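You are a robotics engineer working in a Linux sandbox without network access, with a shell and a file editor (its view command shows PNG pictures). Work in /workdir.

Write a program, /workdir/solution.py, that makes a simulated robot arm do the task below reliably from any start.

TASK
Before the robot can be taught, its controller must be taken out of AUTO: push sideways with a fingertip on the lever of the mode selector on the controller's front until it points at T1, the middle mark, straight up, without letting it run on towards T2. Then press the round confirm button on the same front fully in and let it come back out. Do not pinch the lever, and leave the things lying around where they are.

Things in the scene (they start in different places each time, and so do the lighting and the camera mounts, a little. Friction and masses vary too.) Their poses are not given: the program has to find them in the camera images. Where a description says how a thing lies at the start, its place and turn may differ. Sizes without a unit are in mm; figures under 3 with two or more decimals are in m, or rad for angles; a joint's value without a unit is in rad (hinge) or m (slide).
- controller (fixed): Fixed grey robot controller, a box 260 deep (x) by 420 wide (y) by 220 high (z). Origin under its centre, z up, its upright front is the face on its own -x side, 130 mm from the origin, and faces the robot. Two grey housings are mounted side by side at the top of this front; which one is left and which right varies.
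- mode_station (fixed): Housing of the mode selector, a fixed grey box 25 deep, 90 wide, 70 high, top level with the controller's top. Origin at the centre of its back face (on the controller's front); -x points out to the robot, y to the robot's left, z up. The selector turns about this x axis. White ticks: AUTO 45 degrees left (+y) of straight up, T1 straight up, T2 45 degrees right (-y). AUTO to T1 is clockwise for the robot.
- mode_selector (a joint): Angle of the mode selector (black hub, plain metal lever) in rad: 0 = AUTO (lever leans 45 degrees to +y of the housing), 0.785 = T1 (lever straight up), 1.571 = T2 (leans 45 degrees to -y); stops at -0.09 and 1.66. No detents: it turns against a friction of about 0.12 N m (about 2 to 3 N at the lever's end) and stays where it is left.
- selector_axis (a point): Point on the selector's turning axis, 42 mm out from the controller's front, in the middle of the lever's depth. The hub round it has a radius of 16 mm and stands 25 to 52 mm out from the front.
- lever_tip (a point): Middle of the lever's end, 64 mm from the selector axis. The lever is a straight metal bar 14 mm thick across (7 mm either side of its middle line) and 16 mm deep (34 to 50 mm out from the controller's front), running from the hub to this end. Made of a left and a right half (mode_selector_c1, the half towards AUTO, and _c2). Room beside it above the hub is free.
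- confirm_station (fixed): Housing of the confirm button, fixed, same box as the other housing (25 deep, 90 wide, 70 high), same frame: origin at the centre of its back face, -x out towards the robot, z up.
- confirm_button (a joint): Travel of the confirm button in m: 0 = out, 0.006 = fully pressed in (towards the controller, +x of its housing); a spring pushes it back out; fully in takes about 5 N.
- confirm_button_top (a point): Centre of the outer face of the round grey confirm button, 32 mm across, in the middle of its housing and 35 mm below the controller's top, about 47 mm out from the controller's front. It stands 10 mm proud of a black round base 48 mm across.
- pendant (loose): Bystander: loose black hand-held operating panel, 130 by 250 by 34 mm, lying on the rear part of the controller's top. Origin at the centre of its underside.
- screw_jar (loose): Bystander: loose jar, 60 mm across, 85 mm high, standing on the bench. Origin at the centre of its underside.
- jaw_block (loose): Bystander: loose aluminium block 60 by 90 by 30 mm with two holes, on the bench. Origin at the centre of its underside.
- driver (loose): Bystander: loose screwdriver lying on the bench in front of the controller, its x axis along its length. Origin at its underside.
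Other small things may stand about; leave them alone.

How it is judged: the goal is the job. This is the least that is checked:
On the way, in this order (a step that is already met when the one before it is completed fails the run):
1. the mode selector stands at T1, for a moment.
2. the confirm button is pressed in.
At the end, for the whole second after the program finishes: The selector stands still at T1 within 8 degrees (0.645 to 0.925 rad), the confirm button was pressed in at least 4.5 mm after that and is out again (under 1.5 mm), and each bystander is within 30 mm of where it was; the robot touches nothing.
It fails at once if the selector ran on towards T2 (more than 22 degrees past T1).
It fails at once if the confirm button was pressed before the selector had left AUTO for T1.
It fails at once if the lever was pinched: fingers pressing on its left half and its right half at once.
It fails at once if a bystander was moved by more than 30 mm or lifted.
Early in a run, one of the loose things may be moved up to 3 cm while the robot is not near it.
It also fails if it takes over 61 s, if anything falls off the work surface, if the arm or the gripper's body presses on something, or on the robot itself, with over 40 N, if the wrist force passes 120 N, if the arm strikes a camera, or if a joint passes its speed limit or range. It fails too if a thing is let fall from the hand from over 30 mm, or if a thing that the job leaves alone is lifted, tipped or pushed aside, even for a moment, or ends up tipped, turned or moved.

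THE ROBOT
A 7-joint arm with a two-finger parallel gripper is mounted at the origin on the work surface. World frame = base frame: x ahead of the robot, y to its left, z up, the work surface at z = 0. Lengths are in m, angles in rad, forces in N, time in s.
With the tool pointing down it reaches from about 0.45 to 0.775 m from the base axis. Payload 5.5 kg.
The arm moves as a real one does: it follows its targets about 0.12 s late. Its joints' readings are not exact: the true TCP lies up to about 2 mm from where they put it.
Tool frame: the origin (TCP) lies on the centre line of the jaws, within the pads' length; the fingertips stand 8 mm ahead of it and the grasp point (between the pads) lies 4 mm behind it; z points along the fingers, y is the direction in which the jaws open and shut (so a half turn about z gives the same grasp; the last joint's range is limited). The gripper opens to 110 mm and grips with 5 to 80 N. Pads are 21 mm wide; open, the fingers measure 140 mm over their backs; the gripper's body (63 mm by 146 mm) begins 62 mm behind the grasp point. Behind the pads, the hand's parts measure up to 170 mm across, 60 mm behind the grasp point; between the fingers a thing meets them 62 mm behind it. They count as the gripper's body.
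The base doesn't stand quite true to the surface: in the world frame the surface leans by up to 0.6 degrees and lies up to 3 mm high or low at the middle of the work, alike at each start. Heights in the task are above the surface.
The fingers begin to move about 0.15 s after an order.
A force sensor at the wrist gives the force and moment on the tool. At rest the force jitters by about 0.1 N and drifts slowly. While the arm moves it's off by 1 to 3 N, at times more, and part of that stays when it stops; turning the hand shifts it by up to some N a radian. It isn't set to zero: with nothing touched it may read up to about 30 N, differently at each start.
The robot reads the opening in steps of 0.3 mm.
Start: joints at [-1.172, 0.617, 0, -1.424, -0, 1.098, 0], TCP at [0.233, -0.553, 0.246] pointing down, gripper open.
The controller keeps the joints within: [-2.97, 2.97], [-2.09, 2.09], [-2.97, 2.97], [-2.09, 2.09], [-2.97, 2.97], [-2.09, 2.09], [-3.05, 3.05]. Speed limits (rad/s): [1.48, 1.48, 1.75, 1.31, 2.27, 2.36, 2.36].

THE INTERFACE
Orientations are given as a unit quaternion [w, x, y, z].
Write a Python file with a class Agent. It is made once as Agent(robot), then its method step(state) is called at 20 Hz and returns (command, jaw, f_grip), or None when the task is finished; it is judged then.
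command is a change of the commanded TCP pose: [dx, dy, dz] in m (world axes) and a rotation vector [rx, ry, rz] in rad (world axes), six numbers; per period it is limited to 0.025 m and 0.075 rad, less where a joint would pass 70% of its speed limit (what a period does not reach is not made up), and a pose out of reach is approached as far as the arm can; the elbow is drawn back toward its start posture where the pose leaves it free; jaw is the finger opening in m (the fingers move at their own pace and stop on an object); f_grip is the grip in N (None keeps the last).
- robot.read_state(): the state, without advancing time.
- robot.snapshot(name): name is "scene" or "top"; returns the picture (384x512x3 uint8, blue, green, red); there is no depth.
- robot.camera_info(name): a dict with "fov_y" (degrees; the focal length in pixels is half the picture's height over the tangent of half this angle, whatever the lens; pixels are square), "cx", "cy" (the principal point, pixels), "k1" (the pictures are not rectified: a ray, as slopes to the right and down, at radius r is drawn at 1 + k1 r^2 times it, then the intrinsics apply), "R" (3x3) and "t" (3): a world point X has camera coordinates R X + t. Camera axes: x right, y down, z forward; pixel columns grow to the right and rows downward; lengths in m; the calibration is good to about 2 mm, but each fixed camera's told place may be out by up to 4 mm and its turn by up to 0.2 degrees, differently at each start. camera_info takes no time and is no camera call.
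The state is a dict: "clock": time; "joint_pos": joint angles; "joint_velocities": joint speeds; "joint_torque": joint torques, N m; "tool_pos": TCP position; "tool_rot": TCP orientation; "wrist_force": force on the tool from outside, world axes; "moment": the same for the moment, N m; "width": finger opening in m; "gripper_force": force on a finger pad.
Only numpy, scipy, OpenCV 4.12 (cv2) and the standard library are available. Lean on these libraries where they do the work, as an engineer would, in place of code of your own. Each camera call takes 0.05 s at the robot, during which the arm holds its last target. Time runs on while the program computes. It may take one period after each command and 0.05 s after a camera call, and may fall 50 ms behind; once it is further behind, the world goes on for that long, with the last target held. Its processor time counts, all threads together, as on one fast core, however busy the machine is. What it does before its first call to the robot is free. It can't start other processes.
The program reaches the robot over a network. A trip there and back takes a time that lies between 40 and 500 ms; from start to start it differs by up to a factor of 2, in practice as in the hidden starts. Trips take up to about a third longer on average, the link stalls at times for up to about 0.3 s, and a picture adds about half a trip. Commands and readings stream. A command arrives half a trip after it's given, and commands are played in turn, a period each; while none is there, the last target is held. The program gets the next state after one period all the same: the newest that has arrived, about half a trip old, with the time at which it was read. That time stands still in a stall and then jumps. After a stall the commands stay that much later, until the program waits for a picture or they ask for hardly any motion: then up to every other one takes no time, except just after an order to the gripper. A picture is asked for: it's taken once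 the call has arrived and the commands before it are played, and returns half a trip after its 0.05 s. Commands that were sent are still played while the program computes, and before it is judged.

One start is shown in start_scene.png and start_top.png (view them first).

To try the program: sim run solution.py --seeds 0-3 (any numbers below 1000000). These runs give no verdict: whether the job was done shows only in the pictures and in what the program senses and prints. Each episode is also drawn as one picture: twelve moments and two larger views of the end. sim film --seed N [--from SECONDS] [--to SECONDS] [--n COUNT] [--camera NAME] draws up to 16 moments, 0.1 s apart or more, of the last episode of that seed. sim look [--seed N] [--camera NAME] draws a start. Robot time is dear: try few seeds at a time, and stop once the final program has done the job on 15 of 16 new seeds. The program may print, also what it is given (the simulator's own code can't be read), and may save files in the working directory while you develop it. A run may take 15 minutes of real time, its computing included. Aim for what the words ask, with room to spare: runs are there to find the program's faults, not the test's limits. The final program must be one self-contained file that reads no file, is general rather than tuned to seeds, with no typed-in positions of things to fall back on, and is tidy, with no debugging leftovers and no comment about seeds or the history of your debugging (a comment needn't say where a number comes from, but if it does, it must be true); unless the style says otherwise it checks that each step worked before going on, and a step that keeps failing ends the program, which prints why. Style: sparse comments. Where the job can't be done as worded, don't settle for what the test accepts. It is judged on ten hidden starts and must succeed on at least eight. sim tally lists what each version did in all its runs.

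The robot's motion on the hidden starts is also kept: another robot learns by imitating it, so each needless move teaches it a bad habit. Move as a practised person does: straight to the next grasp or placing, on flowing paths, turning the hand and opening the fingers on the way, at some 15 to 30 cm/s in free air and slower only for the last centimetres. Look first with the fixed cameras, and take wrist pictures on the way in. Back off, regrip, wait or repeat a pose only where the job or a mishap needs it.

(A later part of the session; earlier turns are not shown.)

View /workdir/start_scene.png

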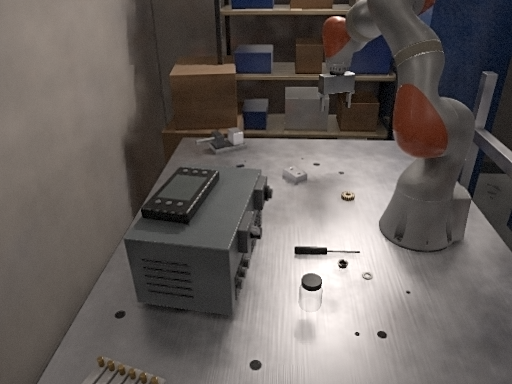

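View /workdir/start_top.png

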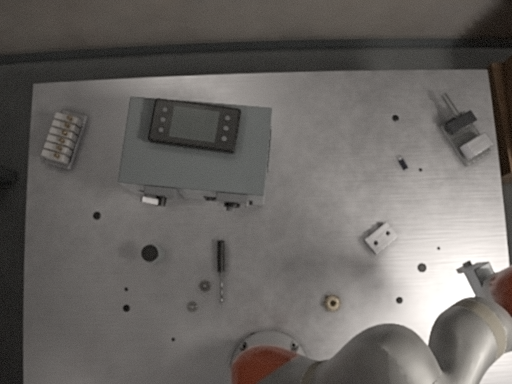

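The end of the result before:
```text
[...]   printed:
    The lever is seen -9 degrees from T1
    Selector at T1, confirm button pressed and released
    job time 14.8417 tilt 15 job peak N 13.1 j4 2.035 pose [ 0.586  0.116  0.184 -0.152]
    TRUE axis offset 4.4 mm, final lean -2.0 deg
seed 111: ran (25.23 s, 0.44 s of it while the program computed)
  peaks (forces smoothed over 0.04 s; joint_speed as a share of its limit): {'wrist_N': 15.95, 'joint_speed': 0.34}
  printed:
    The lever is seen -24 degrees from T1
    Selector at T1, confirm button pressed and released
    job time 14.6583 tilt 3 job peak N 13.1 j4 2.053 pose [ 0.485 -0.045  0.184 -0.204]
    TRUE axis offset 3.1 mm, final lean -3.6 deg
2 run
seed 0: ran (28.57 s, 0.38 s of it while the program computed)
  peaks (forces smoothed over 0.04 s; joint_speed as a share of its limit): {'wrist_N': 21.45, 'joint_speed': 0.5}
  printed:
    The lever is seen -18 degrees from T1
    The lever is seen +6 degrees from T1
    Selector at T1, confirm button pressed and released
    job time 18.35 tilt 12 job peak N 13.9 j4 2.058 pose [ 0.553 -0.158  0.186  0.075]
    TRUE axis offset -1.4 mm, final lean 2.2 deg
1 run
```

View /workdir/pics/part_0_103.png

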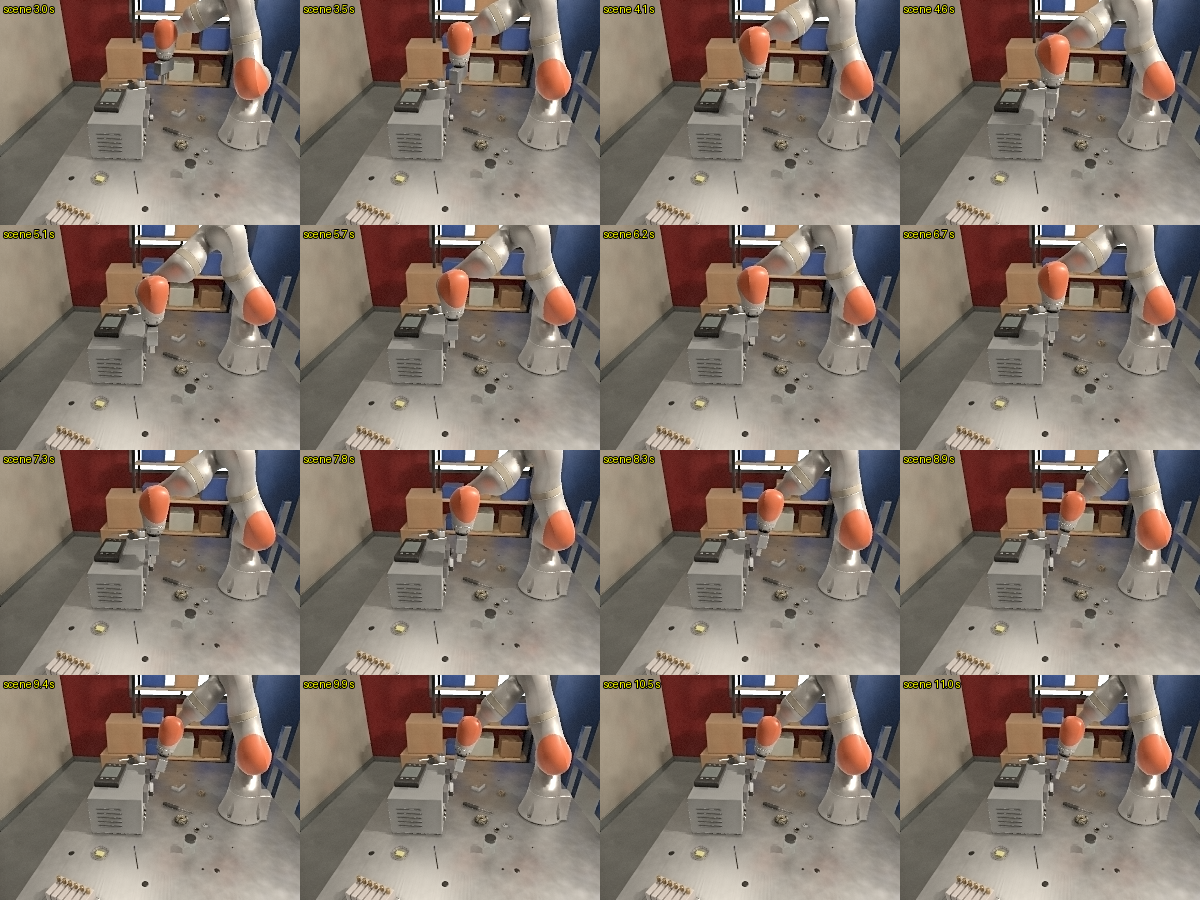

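```bash
cd /workdir; sed -n '1,45p;/^class SelectorMatch/,$p' solution.py; awk 'length>120' solution.py; sim run solution.py --seeds 2000-2007; cat solution.py dev.py > run.py; sim run run.py --seeds 2008-2015 | grep -v drawn
```

```text
"""Turn the controller's mode selector from AUTO to T1 with a fingertip, then press confirm.

The controller's frame has its origin in the middle of the top front edge: x into the box, y left, z up.
A pose is (x, y, z, yaw) of such a frame. The lever's lean is its angle from upright, positive towards AUTO.
"""
import cv2
import numpy as np
from scipy.integrate import trapezoid
from scipy.interpolate import BSpline, CubicHermiteSpline
from scipy.ndimage import grey_opening
from scipy.optimize import least_squares, minimize
from scipy.spatial.transform import Rotation

DT = 0.05

DEPTH, WIDTH, HEIGHT = 0.260, 0.420, 0.220
HOUSING_OUT, HOUSING_HALF, AXIS_DROP = 0.025, 0.045, 0.035
HUB_RADIUS, HUB_OUT = 0.016, 0.052
LEVER_LENGTH, LEVER_HALF, LEVER_OUT = 0.064, 0.007, (0.034, 0.050)
BUTTON_OUT, BUTTON_TRAVEL = 0.047, 0.006
AUTO = np.pi / 4

TIP_AHEAD, FINGER_BACK, FINGER_EDGE = 0.008, 0.015, 0.0105
SHOULDER, WRIST_TO_TCP, WRIST_NEAREST = np.array([0, 0, 0.36]), 0.276, 0.422
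EASY_REACH = 0.53

FREE_SPEED, PUSH_SPEED, PRESS_SPEED, ACCELERATION = 0.28, 0.05, 0.025, 0.6
PUSH_OUT, PUSH_HEIGHT, PUSH_GAP, PUSH_SLOPE = 0.046, 0.052, 0.013, 1.4
OVER_LEVER, ROUND_LEVER = 0.085, 0.078
PRESS_GAP, PRESS_TILT, PRESS_CREEP = 0.012, np.radians(15), 0.0011
GRIP, TOUCH_FORCE, BOTTOM_FORCE, BUMP_FORCE = 20.0, 0.9, 8.0, 15.0
TOUCH_TRUST = 0.8
LEAN_TOLERANCE = np.radians(4)
LEAN_BIAS = np.radians(1.7)  # near AUTO the pictures read the lean this much less than touch does
TRIES, PATIENCE = 3, 6.0


class Failure(Exception):
    pass


def turn(yaw, vectors):
    c, s = np.cos(yaw), np.sin(yaw)
    return np.asarray(vectors, float) @ np.array([[c, s, 0], [-s, c, 0], [0, 0, 1]])

class SelectorMatch:
    """Compares a picture from above with drawings of the selector in which each face has a brightness of its own."""
    ZOOM = 4

    def __init__(self, view, station):
        self.view, self.station = view, station
        window = view.project(place(station, [[-out, y, 0.02] for out in (0.018, 0.062) for y in (-0.035, 0.062)]))
        self.corner = np.floor(window.min(0)).astype(int) - 2
        self.size = np.ceil(window.max(0)).astype(int) + 3 - self.corner
        mask = np.zeros(self.size[::-1], np.uint8)
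        cv2.fillConvexPoly(mask, cv2.convexHull(np.round(window - self.corner).astype(np.int32)), 1)
        self.rows, self.cols = np.nonzero(mask)
        self.grey = view.image[self.rows + self.corner[1], self.cols + self.corner[0]].mean(1)
        self.ground = np.c_[np.ones(len(self.rows)), self.rows / 10, self.cols / 10]

    def misfit(self, lean, shift=(0.0, 0.0)):
        station = np.append(place(self.station, [*shift, 0]), self.station[3])
        faces = selector_faces(lean, to_local(station, self.view.eye))
        labels = np.zeros(self.size[::-1] * self.ZOOM, np.uint8)
        for label, face in enumerate(faces, 1):
            outline = (self.view.project(place(station, face)) - self.corner + 0.5) * self.ZOOM - 0.5
            cv2.fillConvexPoly(labels, cv2.convexHull(np.round(outline * 16).astype(np.int32)), label, shift=4)
        cover = np.eye(len(faces) + 1, dtype=np.float32)[:, 1:][labels]
        cover = cv2.GaussianBlur(cv2.resize(cover, None, fx=1 / self.ZOOM, fy=1 / self.ZOOM,
                                            interpolation=cv2.INTER_AREA), (5, 5), 0.6)[self.rows, self.cols]
        basis = np.c_[cover, self.ground * (1 - cover.sum(1, keepdims=True))]
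        scale = np.sqrt(self.grey)
        basis /= scale[:, None]
        return np.mean((basis @ np.linalg.lstsq(basis, scale, rcond=1e-3)[0] - scale) ** 2)


def lean_at_start(view, station):
    """The lever's lean near AUTO and the station's corrected pose."""
    match = SelectorMatch(view, station)
    guess, spread = np.array([AUTO - LEAN_BIAS, 0, 0]), np.array([0.11, 0.003, 0.0012])
    simplex = guess + np.r_[[[0, 0, 0]], np.diag(0.4 * spread)]
    fit = minimize(lambda p: match.misfit(p[0], p[1:]), guess, method="Nelder-Mead",
                   bounds=np.c_[guess - spread, guess + spread],
                   options={"initial_simplex": simplex, "maxfev": 60}).x
    return fit[0] + LEAN_BIAS, np.append(place(station, [*fit[1:], 0]), station[3])


def lean_off_t1(view, station):
    """The lever's lean if that fits the picture clearly better than any lean near upright, otherwise None."""
    match = SelectorMatch(view, station)
    leans = np.radians(np.r_[-24:-12:2, -12:12, 12:52:2])
    misfits = np.array([match.misfit(lean) for lean in leans])
    if misfits[np.abs(leans) <= LEAN_TOLERANCE].min() < 1.1 * misfits.min():
        return None
    return leans[misfits.argmin()]


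def hand(yaw, tilt=0.0):
    """Fingers down, tilted towards the controller, jaws moving along its front."""
    return Rotation.from_euler("ZY", [yaw, np.pi - tilt])


def lever_corner(lean):
    """How far the lever's end reaches sideways from the axis."""
    return LEVER_LENGTH * np.sin(lean) + LEVER_HALF * np.cos(lean)


def push_height(y):
    """Fingertip height with the finger's back at y from the axis.

    The finger climbs a little faster than the lever's corner: on a flatter path friction would lock the two.
    """
    ys = np.linspace(LEVER_HALF, max(y, LEVER_HALF), 40)
    slope = np.minimum(np.tan(np.arcsin(np.minimum((ys + 0.007) / LEVER_LENGTH, 0.99))), PUSH_SLOPE)
    return PUSH_HEIGHT - trapezoid(slope, ys)


def find_touch(samples):
    """Where the force steps up in a list of (place, force), or None."""
    if len(samples) < 6:
        return None
    places, forces = np.array(samples).T
    k = min(range(3, len(forces) - 1), key=lambda k: k * forces[:k].var() + (len(forces) - k) * forces[k:].var())
    if k < len(forces) - 2 and np.median(forces[k:]) - np.median(forces[:k]) > TOUCH_FORCE:
        return places[k - 1:k + 1].mean()
    return None


def timed_path(points, acceleration=ACCELERATION):
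    """Positions, one per period, on a smooth curve within the polygon of points, and the share of it done."""
    degree = min(2, len(points) - 1)
    knots = np.r_[[0] * degree, np.linspace(0, 1, len(points) - degree + 1), [1] * degree]
    curve = BSpline(knots, points, degree)(np.linspace(0, 1, 400))
    chords = np.diff(curve, axis=0)
    lengths = np.linalg.norm(chords, axis=1) + 1e-12
    bend = np.linalg.norm(np.diff(chords / lengths[:, None], axis=0), axis=1) / lengths[1:]
    allowed = np.r_[0, np.minimum(FREE_SPEED ** 2, acceleration / (bend + 1e-6)), 0]
    along = np.r_[0, np.cumsum(lengths)]
    speed = np.sqrt(np.min(allowed + 2 * acceleration * np.abs(along[:, None] - along), axis=1))
    times = np.r_[0, np.cumsum(2 * lengths / (speed[1:] + speed[:-1]))]
    ticks = np.linspace(0, times[-1], int(np.ceil(times[-1] / DT)) + 1)[1:]
    done = CubicHermiteSpline(times, along, speed)(ticks)
    return np.column_stack([np.interp(done, along, axis) for axis in curve.T]), done / along[-1]


class Agent:
    def __init__(self, robot):
        self.robot = robot
        self.job = self.run()
        self.state = self.target = self.rotation = self.rest_force = None
        self.selector = self.button = self.top_shift = self.tilt = None

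    def step(self, state):
        self.state = state
        try:
            return next(self.job), 0.0, GRIP
        except StopIteration:
            return None
        except Failure as reason:
            print("Stopped:", reason)
            return None

    def run(self):
        self.target = np.array(self.state["tool_pos"], float)
        self.rotation = Rotation.from_quat(self.state["tool_rot"], scalar_first=True)
        self.rest_force = np.array(self.state["wrist_force"], float)
        lean = self.locate()
        for attempt in range(TRIES):
            side = 1 if lean > 0 else -1
            yield from self.go_to_lever(side, abs(lean), self.way_from_button() if attempt else self.way_in())
            yield from self.push_lever(side, abs(lean))
            yield from self.go_to_button(side)
            lean = lean_off_t1(self.look("top", self.top_shift), self.selector)
            if lean is None:
                break
            print(f"The lever is seen {np.degrees(lean):+.0f} degrees from T1")
        else:
            raise Failure("the lever would not come to rest at T1")
        for _ in range(TRIES):
            if (yield from self.press_button()):
                print("Selector at T1, confirm button pressed and released")
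                return
        raise Failure("the confirm button did not go fully in and come back out")

    def look(self, camera, shift=(0.0, 0.0)):
        return View(self.robot.snapshot(camera), self.robot.camera_info(camera), shift)

    def locate(self):
        """Find both stations; gives the lever's lean."""
        for _ in range(TRIES):
            views = [self.look("top"), self.look("scene")]
            pose, edge_share = fit_controller(views, search_controller(views))
            selector_y, button_y, contrast = find_stations(views[0], pose)
            if edge_share > 0.4 and contrast > 0.25:
                break
        else:
            raise Failure("the controller and its two stations were not found in the pictures")
        self.top_shift = views[0].shift
        self.button = station_pose(pose, button_y)
        lean, self.selector = lean_at_start(views[0], station_pose(pose, selector_y))
        return lean

    def force(self):
        return self.state["wrist_force"] - self.rest_force

    def move(self, target, rotation=None):
        rotation = self.rotation if rotation is None else rotation
        command = np.r_[target - self.target, (rotation * self.rotation.inv()).as_rotvec()]
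        self.target, self.rotation = target, rotation
        return command

    def travel(self, points, rotation):
        """Move through free air, turning on the way. On a bump, back out the way it came and give up."""
        start, swing = self.rotation, (rotation * self.rotation.inv()).as_rotvec()
        trail = []
        for point, done in zip(*timed_path(np.vstack([self.target, points]))):
            if len(trail) > 10 and np.linalg.norm(self.force()) > BUMP_FORCE:
                for pose in trail[:-21:-1]:
                    yield self.move(*pose)
                raise Failure("the hand bumped into something")
            trail.append((self.target, self.rotation))
            yield self.move(point, Rotation.from_rotvec(swing * done) * start)

    def by_lever(self, y, height, out=PUSH_OUT):
        """TCP position of the upright hand with its fingertips at this height above the selector's axis."""
        return place(self.selector, [-out, y, height + TIP_AHEAD])

    def way_in(self):
        """A point that bends the path outwards where a straight one would pass too near the arm's base."""
        goal = self.by_lever(0, OVER_LEVER)
        middle = (self.target[:2] + goal[:2]) / 2
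        return np.append(middle * max(1, EASY_REACH / np.linalg.norm(middle)), goal[2])

    def way_from_button(self):
        return np.append(self.target[:2], self.by_lever(0, OVER_LEVER)[2])

    def go_to_lever(self, side, lean, via):
        back = lever_corner(lean) + PUSH_GAP
        y = back + FINGER_BACK
        points = [via]
        if side * to_local(self.selector, via)[1] < 0:
            points.append(self.by_lever(side * (y - 0.05), OVER_LEVER))
        points += [self.by_lever(side * (y + 0.01), OVER_LEVER), self.by_lever(side * y, push_height(back))]
        yield from self.travel(points, hand(self.selector[3]))
        if self.state["width"] > 0.003:
            raise Failure("the fingers did not shut")

    def push_lever(self, side, lean):
        """Push the lever upright with the back of one finger. Where it is first felt tells how far to go."""
        corner = lever_corner(lean)
        resistance = turn(self.selector[3], [0, side * np.cos(lean), -np.sin(lean)])
        lead = np.clip((corner - LEVER_HALF) / 2, 0.003, 0.02)
        y = start = corner + PUSH_GAP
        end = min(LEVER_HALF, corner - PUSH_GAP)
        samples, speed, touch = [], 0.0, None
        deadline = self.state["clock"] + PATIENCE
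        while y > end + 1e-5 and np.linalg.norm(self.force()) < BUMP_FORCE and self.state["clock"] < deadline:
            _, at, height = to_local(self.selector, self.state["tool_pos"]) * [1, side, 1] - [0, FINGER_BACK, TIP_AHEAD]
            pushing = at < start - 0.0002 and abs(height - push_height(at)) < 0.003
            if pushing and at > corner - 0.018:
                samples.append((at, self.force() @ resistance))
                touch = find_touch(samples)
                if touch is not None:
                    end = LEVER_HALF + TOUCH_TRUST * np.clip(touch - corner, -PUSH_GAP, PUSH_GAP)
            speed = min(speed + 0.015, PUSH_SPEED, np.sqrt(0.2 * max(y - end, 0)))
            slope = (push_height(y - 0.001) - push_height(y)) / 0.001
            limit = end if touch is not None else max(end, (at if pushing else start) - lead)
            y = min(y, max(y - speed * DT / np.hypot(1, slope), limit))
            yield self.move(self.by_lever(side * (y + FINGER_BACK), push_height(y)))

    def by_button(self, gap, y=0.0, height=0.0):
        """TCP position with the fingertips' leading edge this far before the button."""
        edge = hand(self.button[3], self.tilt).apply([-FINGER_EDGE, 0, TIP_AHEAD])
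        return place(self.button, [-BUTTON_OUT - gap, y, height]) - edge

    def go_to_button(self, side):
        towards = np.sign(to_local(self.selector, self.button[:3])[1])
        # Tilting brings the wrist nearer the shoulder; tilt as far as the elbow's range allows.
        for tilt in np.linspace(PRESS_TILT, -PRESS_TILT / 3, 21):
            self.tilt, rotation = tilt, hand(self.button[3], tilt)
            arrival = [self.by_button(PRESS_GAP + 0.003, -towards * 0.07, 0.02), self.by_button(PRESS_GAP)]
            wrists = arrival - rotation.apply([0, 0, WRIST_TO_TCP])
            if np.linalg.norm(wrists - SHOULDER, axis=1).min() > WRIST_NEAREST:
                break
        _, y, height = to_local(self.selector, self.target) - [0, 0, TIP_AHEAD]
        if towards == side:
            points = [self.by_lever(y + side * 0.025, height)]
        else:
            points = [self.by_lever(y + side * 0.010, height), self.by_lever(y + side * 0.010, height, ROUND_LEVER),
                      self.by_lever(-side * 0.03, height - 0.01, ROUND_LEVER)]
        yield from self.travel(points + arrival, rotation)

    def press_button(self):
        """Press to the stop and draw back; true if the full travel was felt and the button followed out."""
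        inward = turn(self.button[3], [1, 0, 0])
        face = self.by_button(0)

        def feel():
            return (self.state["tool_pos"] - face) @ inward, -self.force() @ inward

        depth = touch = (self.target - face) @ inward
        unloaded, loaded, bottomed = [], False, False
        deadline = self.state["clock"] + PATIENCE
        while self.state["clock"] < deadline:
            at, force = feel()
            if len(unloaded) < 4 or force - np.median(unloaded[-8:]) < TOUCH_FORCE:
                touch, loaded = at, False
                unloaded.append(force)
            elif not loaded:
                touch, loaded = touch + min((at - touch) / 2, PRESS_CREEP), True
            force -= np.median(unloaded[-8:])
            bottomed = force > BOTTOM_FORCE and at - touch > 0.8 * BUTTON_TRAVEL
            if bottomed or force > BUMP_FORCE or touch > PRESS_GAP:
                break
            # The readings are late, so the target only creeps once it is as deep as the stop can be.
            limit = max(touch + BUTTON_TRAVEL + 0.0003, at + PRESS_CREEP)
            depth = max(depth, min(depth + PRESS_SPEED * DT, limit))
            yield self.move(face + depth * inward)

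        bottom, zero, spring = at, np.median(unloaded[-8:]), []
        clear = min(touch, 0) - PRESS_GAP
        way_out = iter(timed_path(np.array([self.target, face + clear * inward]), ACCELERATION / 3)[0])
        deadline = self.state["clock"] + PATIENCE
        while (target := next(way_out, None)) is not None or at > clear + PRESS_GAP / 2:
            if self.state["clock"] > deadline:
                raise Failure("the hand did not come away from the button")
            yield self.move(self.target if target is None else target)
            at, force = feel()
            if 0.3 < (bottom - at) / BUTTON_TRAVEL < 0.85:
                spring.append(force - zero)
        return bottomed and (not spring or np.mean(spring) > TOUCH_FORCE / 2)
seed 2000: ran (11.78 s, 0.42 s of it while the program computed)
  peaks (forces smoothed over 0.04 s; joint_speed as a share of its limit): {'wrist_N': 13.87, 'joint_speed': 0.38}
  printed:
    Selector at T1, confirm button pressed and released
seed 2001: ran (9.97 s, 0.39 s of it while the program computed)
  peaks (forces smoothed over 0.04 s; joint_speed as a share of its limit): {'wrist_N': 13.38, 'joint_speed': 0.63}
  printed:
    Selector at T1, confirm button pressed and released
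seed 2002: ran (10.85 s, 0.38 s of it while the program computed)
  peaks (forces smoothed over 0.04 s; joint_speed as a share of its limit): {'wrist_N': 13.42, 'joint_speed': 0.46}
  printed:
    Selector at T1, confirm button pressed and released
seed 2003: ran (12.22 s, 0.38 s of it while the program computed)
  peaks (forces smoothed over 0.04 s; joint_speed as a share of its limit): {'wrist_N': 12.96, 'joint_speed': 0.36}
  printed:
    Selector at T1, confirm button pressed and released
seed 2004: ran (10.94 s, 0.4 s of it while the program computed)
  peaks (forces smoothed over 0.04 s; joint_speed as a share of its limit): {'wrist_N': 13.59, 'joint_speed': 0.57}
  printed:
    Selector at T1, confirm button pressed and released
seed 2005: ran (12.17 s, 0.38 s of it while the program computed)
  peaks (forces smoothed over 0.04 s; joint_speed as a share of its limit): {'wrist_N': 12.62, 'joint_speed': 0.37}
  printed:
    Selector at T1, confirm button pressed and released
seed 2006: ran (11.57 s, 0.37 s of it while the program computed)
  peaks (forces smoothed over 0.04 s; joint_speed as a share of its limit): {'wrist_N': 15.19, 'joint_speed': 0.4}
  printed:
    Selector at T1, confirm button pressed and released
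seed 2007: ran (11.41 s, 0.47 s of it while the program computed)
  peaks (forces smoothed over 0.04 s; joint_speed as a share of its limit): {'wrist_N': 14.06, 'joint_speed': 0.38}
  printed:
    Selector at T1, confirm button pressed and released
seed 2000 drawn, picture: /workdir/pics/film_64_2000.png
seed 2001 drawn, picture: /workdir/pics/film_64_2001.png
seed 2002 drawn, picture: /workdir/pics/film_64_2002.png
seed 2003 drawn, picture: /workdir/pics/film_64_2003.png
seed 2004 drawn, picture: /workdir/pics/film_64_2004.png
seed 2005 drawn, picture: /workdir/pics/film_64_2005.png
seed 2006 drawn, picture: /workdir/pics/film_64_2006.png
seed 2007 drawn, picture: /workdir/pics/film_64_2007.png
8 run
seed 2008: ran (19.26 s, 0.41 s of it while the program computed)
  peaks (forces smoothed over 0.04 s; joint_speed as a share of its limit): {'wrist_N': 25.12, 'joint_speed': 0.5}
  printed:
    Selector at T1, confirm button pressed and released
    job time 9.025 tilt 15 job peak N 15.5 j4 1.86 pose [ 0.511 -0.102  0.182 -0.442]
    TRUE axis offset -1.2 mm, final lean 1.2 deg
seed 2009: ran (19.62 s, 0.51 s of it while the program computed)
  peaks (forces smoothed over 0.04 s; joint_speed as a share of its limit): {'wrist_N': 30.21, 'joint_speed': 0.35}
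  printed:
    Selector at T1, confirm button pressed and released
    job time 9.125 tilt -2 job peak N 14.0 j4 2.049 pose [ 0.438 -0.172  0.185 -0.203]
    TRUE axis offset -3.6 mm, final lean 2.0 deg
seed 2010: ran (21.46 s, 0.33 s of it while the program computed)
  peaks (forces smoothed over 0.04 s; joint_speed as a share of its limit): {'wrist_N': 12.52, 'joint_speed': 0.42}
  printed:
    Selector at T1, confirm button pressed and released
    job time 10.425 tilt 15 job peak N 13.2 j4 1.921 pose [0.56  0.088 0.183 0.103]
    TRUE axis offset -5.3 mm, final lean 1.7 deg
seed 2011: ran (21.83 s, 0.42 s of it while the program computed)
  peaks (forces smoothed over 0.04 s; joint_speed as a share of its limit): {'wrist_N': 13.69, 'joint_speed': 0.53}
  printed:
    Selector at T1, confirm button pressed and released
    job time 10.5833 tilt 15 job peak N 14.3 j4 1.984 pose [ 0.612  0.156  0.183 -0.163]
    TRUE axis offset -4.0 mm, final lean -0.7 deg
seed 2012: ran (19.39 s, 0.34 s of it while the program computed)
  peaks (forces smoothed over 0.04 s; joint_speed as a share of its limit): {'wrist_N': 13.52, 'joint_speed': 0.49}
  printed:
    Selector at T1, confirm button pressed and released
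    job time 9.075 tilt 15 job peak N 13.7 j4 1.845 pose [ 0.557 -0.033  0.184 -0.146]
    TRUE axis offset -3.8 mm, final lean 1.8 deg
seed 2013: ran (19.4 s, 0.36 s of it while the program computed)
  peaks (forces smoothed over 0.04 s; joint_speed as a share of its limit): {'wrist_N': 20.15, 'joint_speed': 0.59}
  printed:
    Selector at T1, confirm button pressed and released
    job time 9.1667 tilt 3 job peak N 13.6 j4 2.059 pose [ 0.605 -0.097  0.183  0.659]
    TRUE axis offset -1.4 mm, final lean 0.8 deg
seed 2014: ran (20.52 s, 0.49 s of it while the program computed)
  peaks (forces smoothed over 0.04 s; joint_speed as a share of its limit): {'wrist_N': 12.71, 'joint_speed': 0.45}
  printed:
    Selector at T1, confirm button pressed and released
    job time 10.7917 tilt 15 job peak N 13.1 j4 1.954 pose [0.588 0.202 0.186 0.019]
    TRUE axis offset 4.2 mm, final lean -0.3 deg
seed 2015: ran (20.32 s, 0.4 s of it while the program computed)
  peaks (forces smoothed over 0.04 s; joint_speed as a share of its limit): {'wrist_N': 22.83, 'joint_speed': 0.34}
  printed:
    Selector at T1, confirm button pressed and released
    job time 9.7667 tilt 5 job peak N 12.8 j4 2.063 pose [ 0.476 -0.019  0.185  0.039]
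    TRUE axis offset -0.1 mm, final lean -0.7 deg
8 run
```

```bash
cd /workdir; python3 -c "
import cv2,numpy as np
T=[]
for s in range(2000,2008):
    a=cv2.imread(f'pics/film_64_{s}.png')[675:];b=np.hstack([a[70:330,130:450],a[110:370,720:1040]]);T.append(cv2.resize(cv2.convertScaleAbs(b,alpha=1.3),None,fx=1.55,fy=1.55,interpolation=cv2.INTER_CUBIC))
cv2.imwrite('a.png',np.vstack([np.hstack(T[i:i+2]) for i in (0,2,4,6)]))"; sim tally | tail -20; grep -nE "dbg|DBG|seed|pickle|open\(" solution.py
```

View /workdir/a.png

```text
version 1, probe.py: 32 runs, on seeds 0-7,100-123; peak wrist force 0 N, highest fall 0 mm, largest shift of a thing to be left alone 0 mm
version 2, exp1.py: 2 runs, on seeds 0-1; peak wrist force 62 N, highest fall 0 mm, largest shift of a thing to be left alone 0 mm
version 3, exp2.py: 1 runs, on seeds 0; peak wrist force 39 N, highest fall 0 mm, largest shift of a thing to be left alone 0 mm
version 4, run.py: 8 runs, on seeds 0-7; peak wrist force 28 N, highest fall 0 mm, largest shift of a thing to be left alone 0 mm
version 5, run.py: 8 runs, on seeds 100-103,108-111; peak wrist force 25 N, highest fall 0 mm, largest shift of a thing to be left alone 0 mm
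version 6, run.py: 2 runs, on seeds 4-5; peak wrist force 16 N, highest fall 0 mm, largest shift of a thing to be left alone 0 mm
version 7, run.py: 3 runs, on seeds 0,110-111; peak wrist force 21 N, highest fall 0 mm, largest shift of a thing to be left alone 0 mm
version 8, solution.py as it stands: 8 runs, on seeds 2000-2007; peak wrist force 15 N, highest fall 0 mm, largest shift of a thing to be left alone 0 mm
version 9, run.py: 8 runs, on seeds 2008-2015; peak wrist force 30 N, highest fall 0 mm, largest shift of a thing to be left alone 0 mm
```

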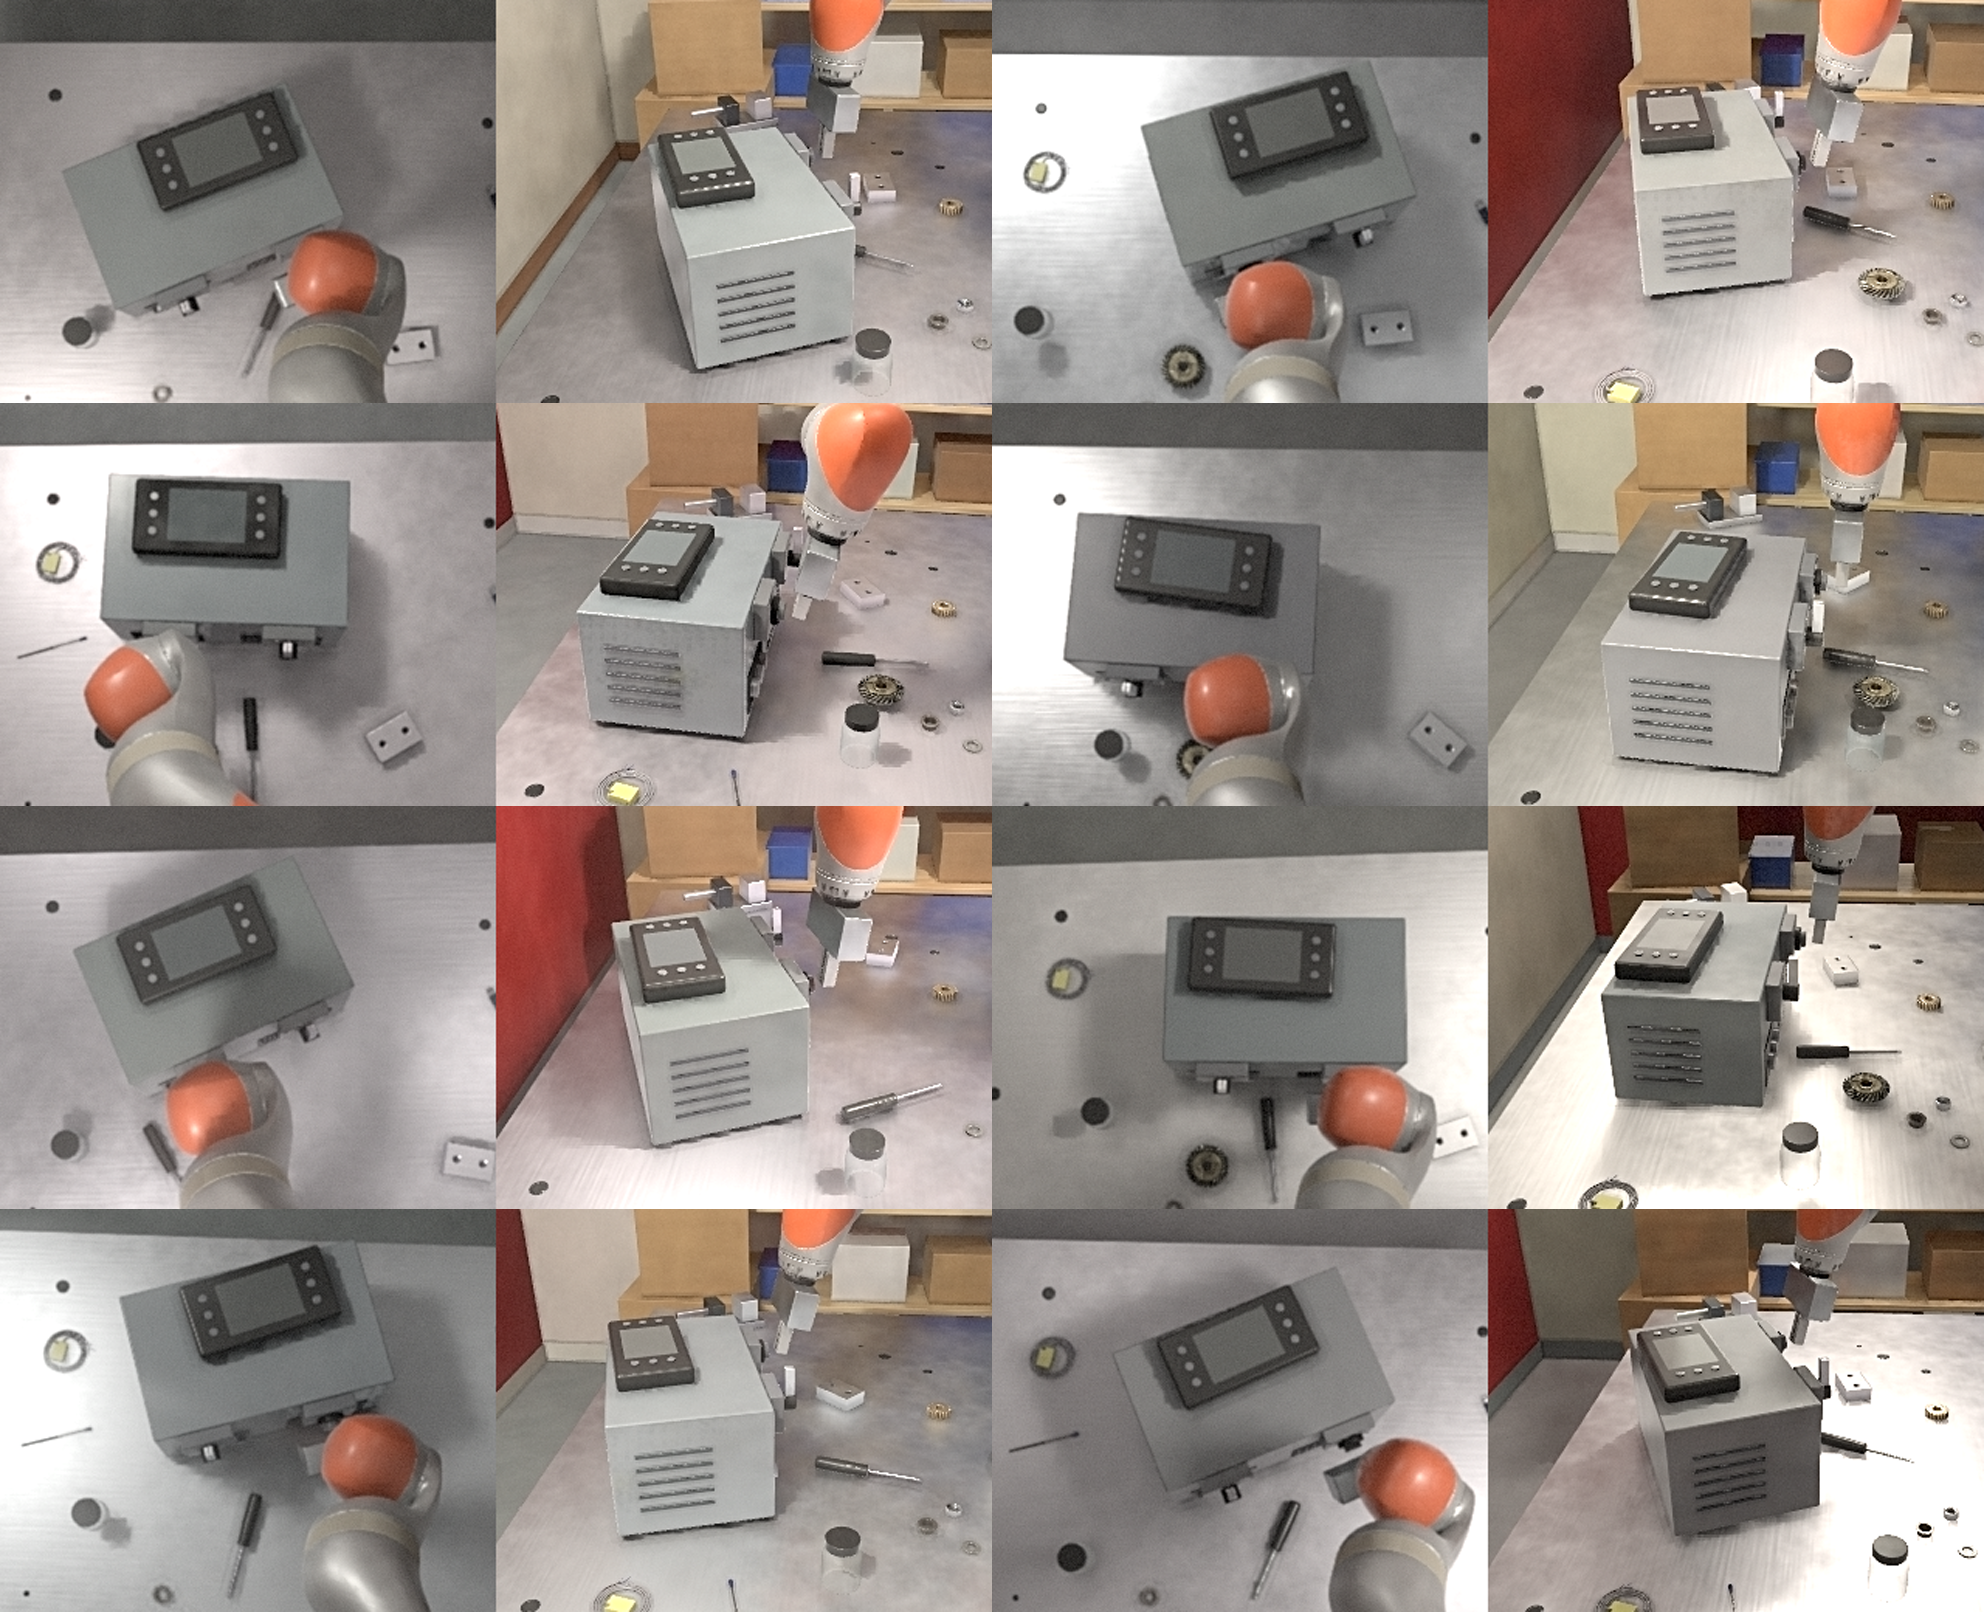

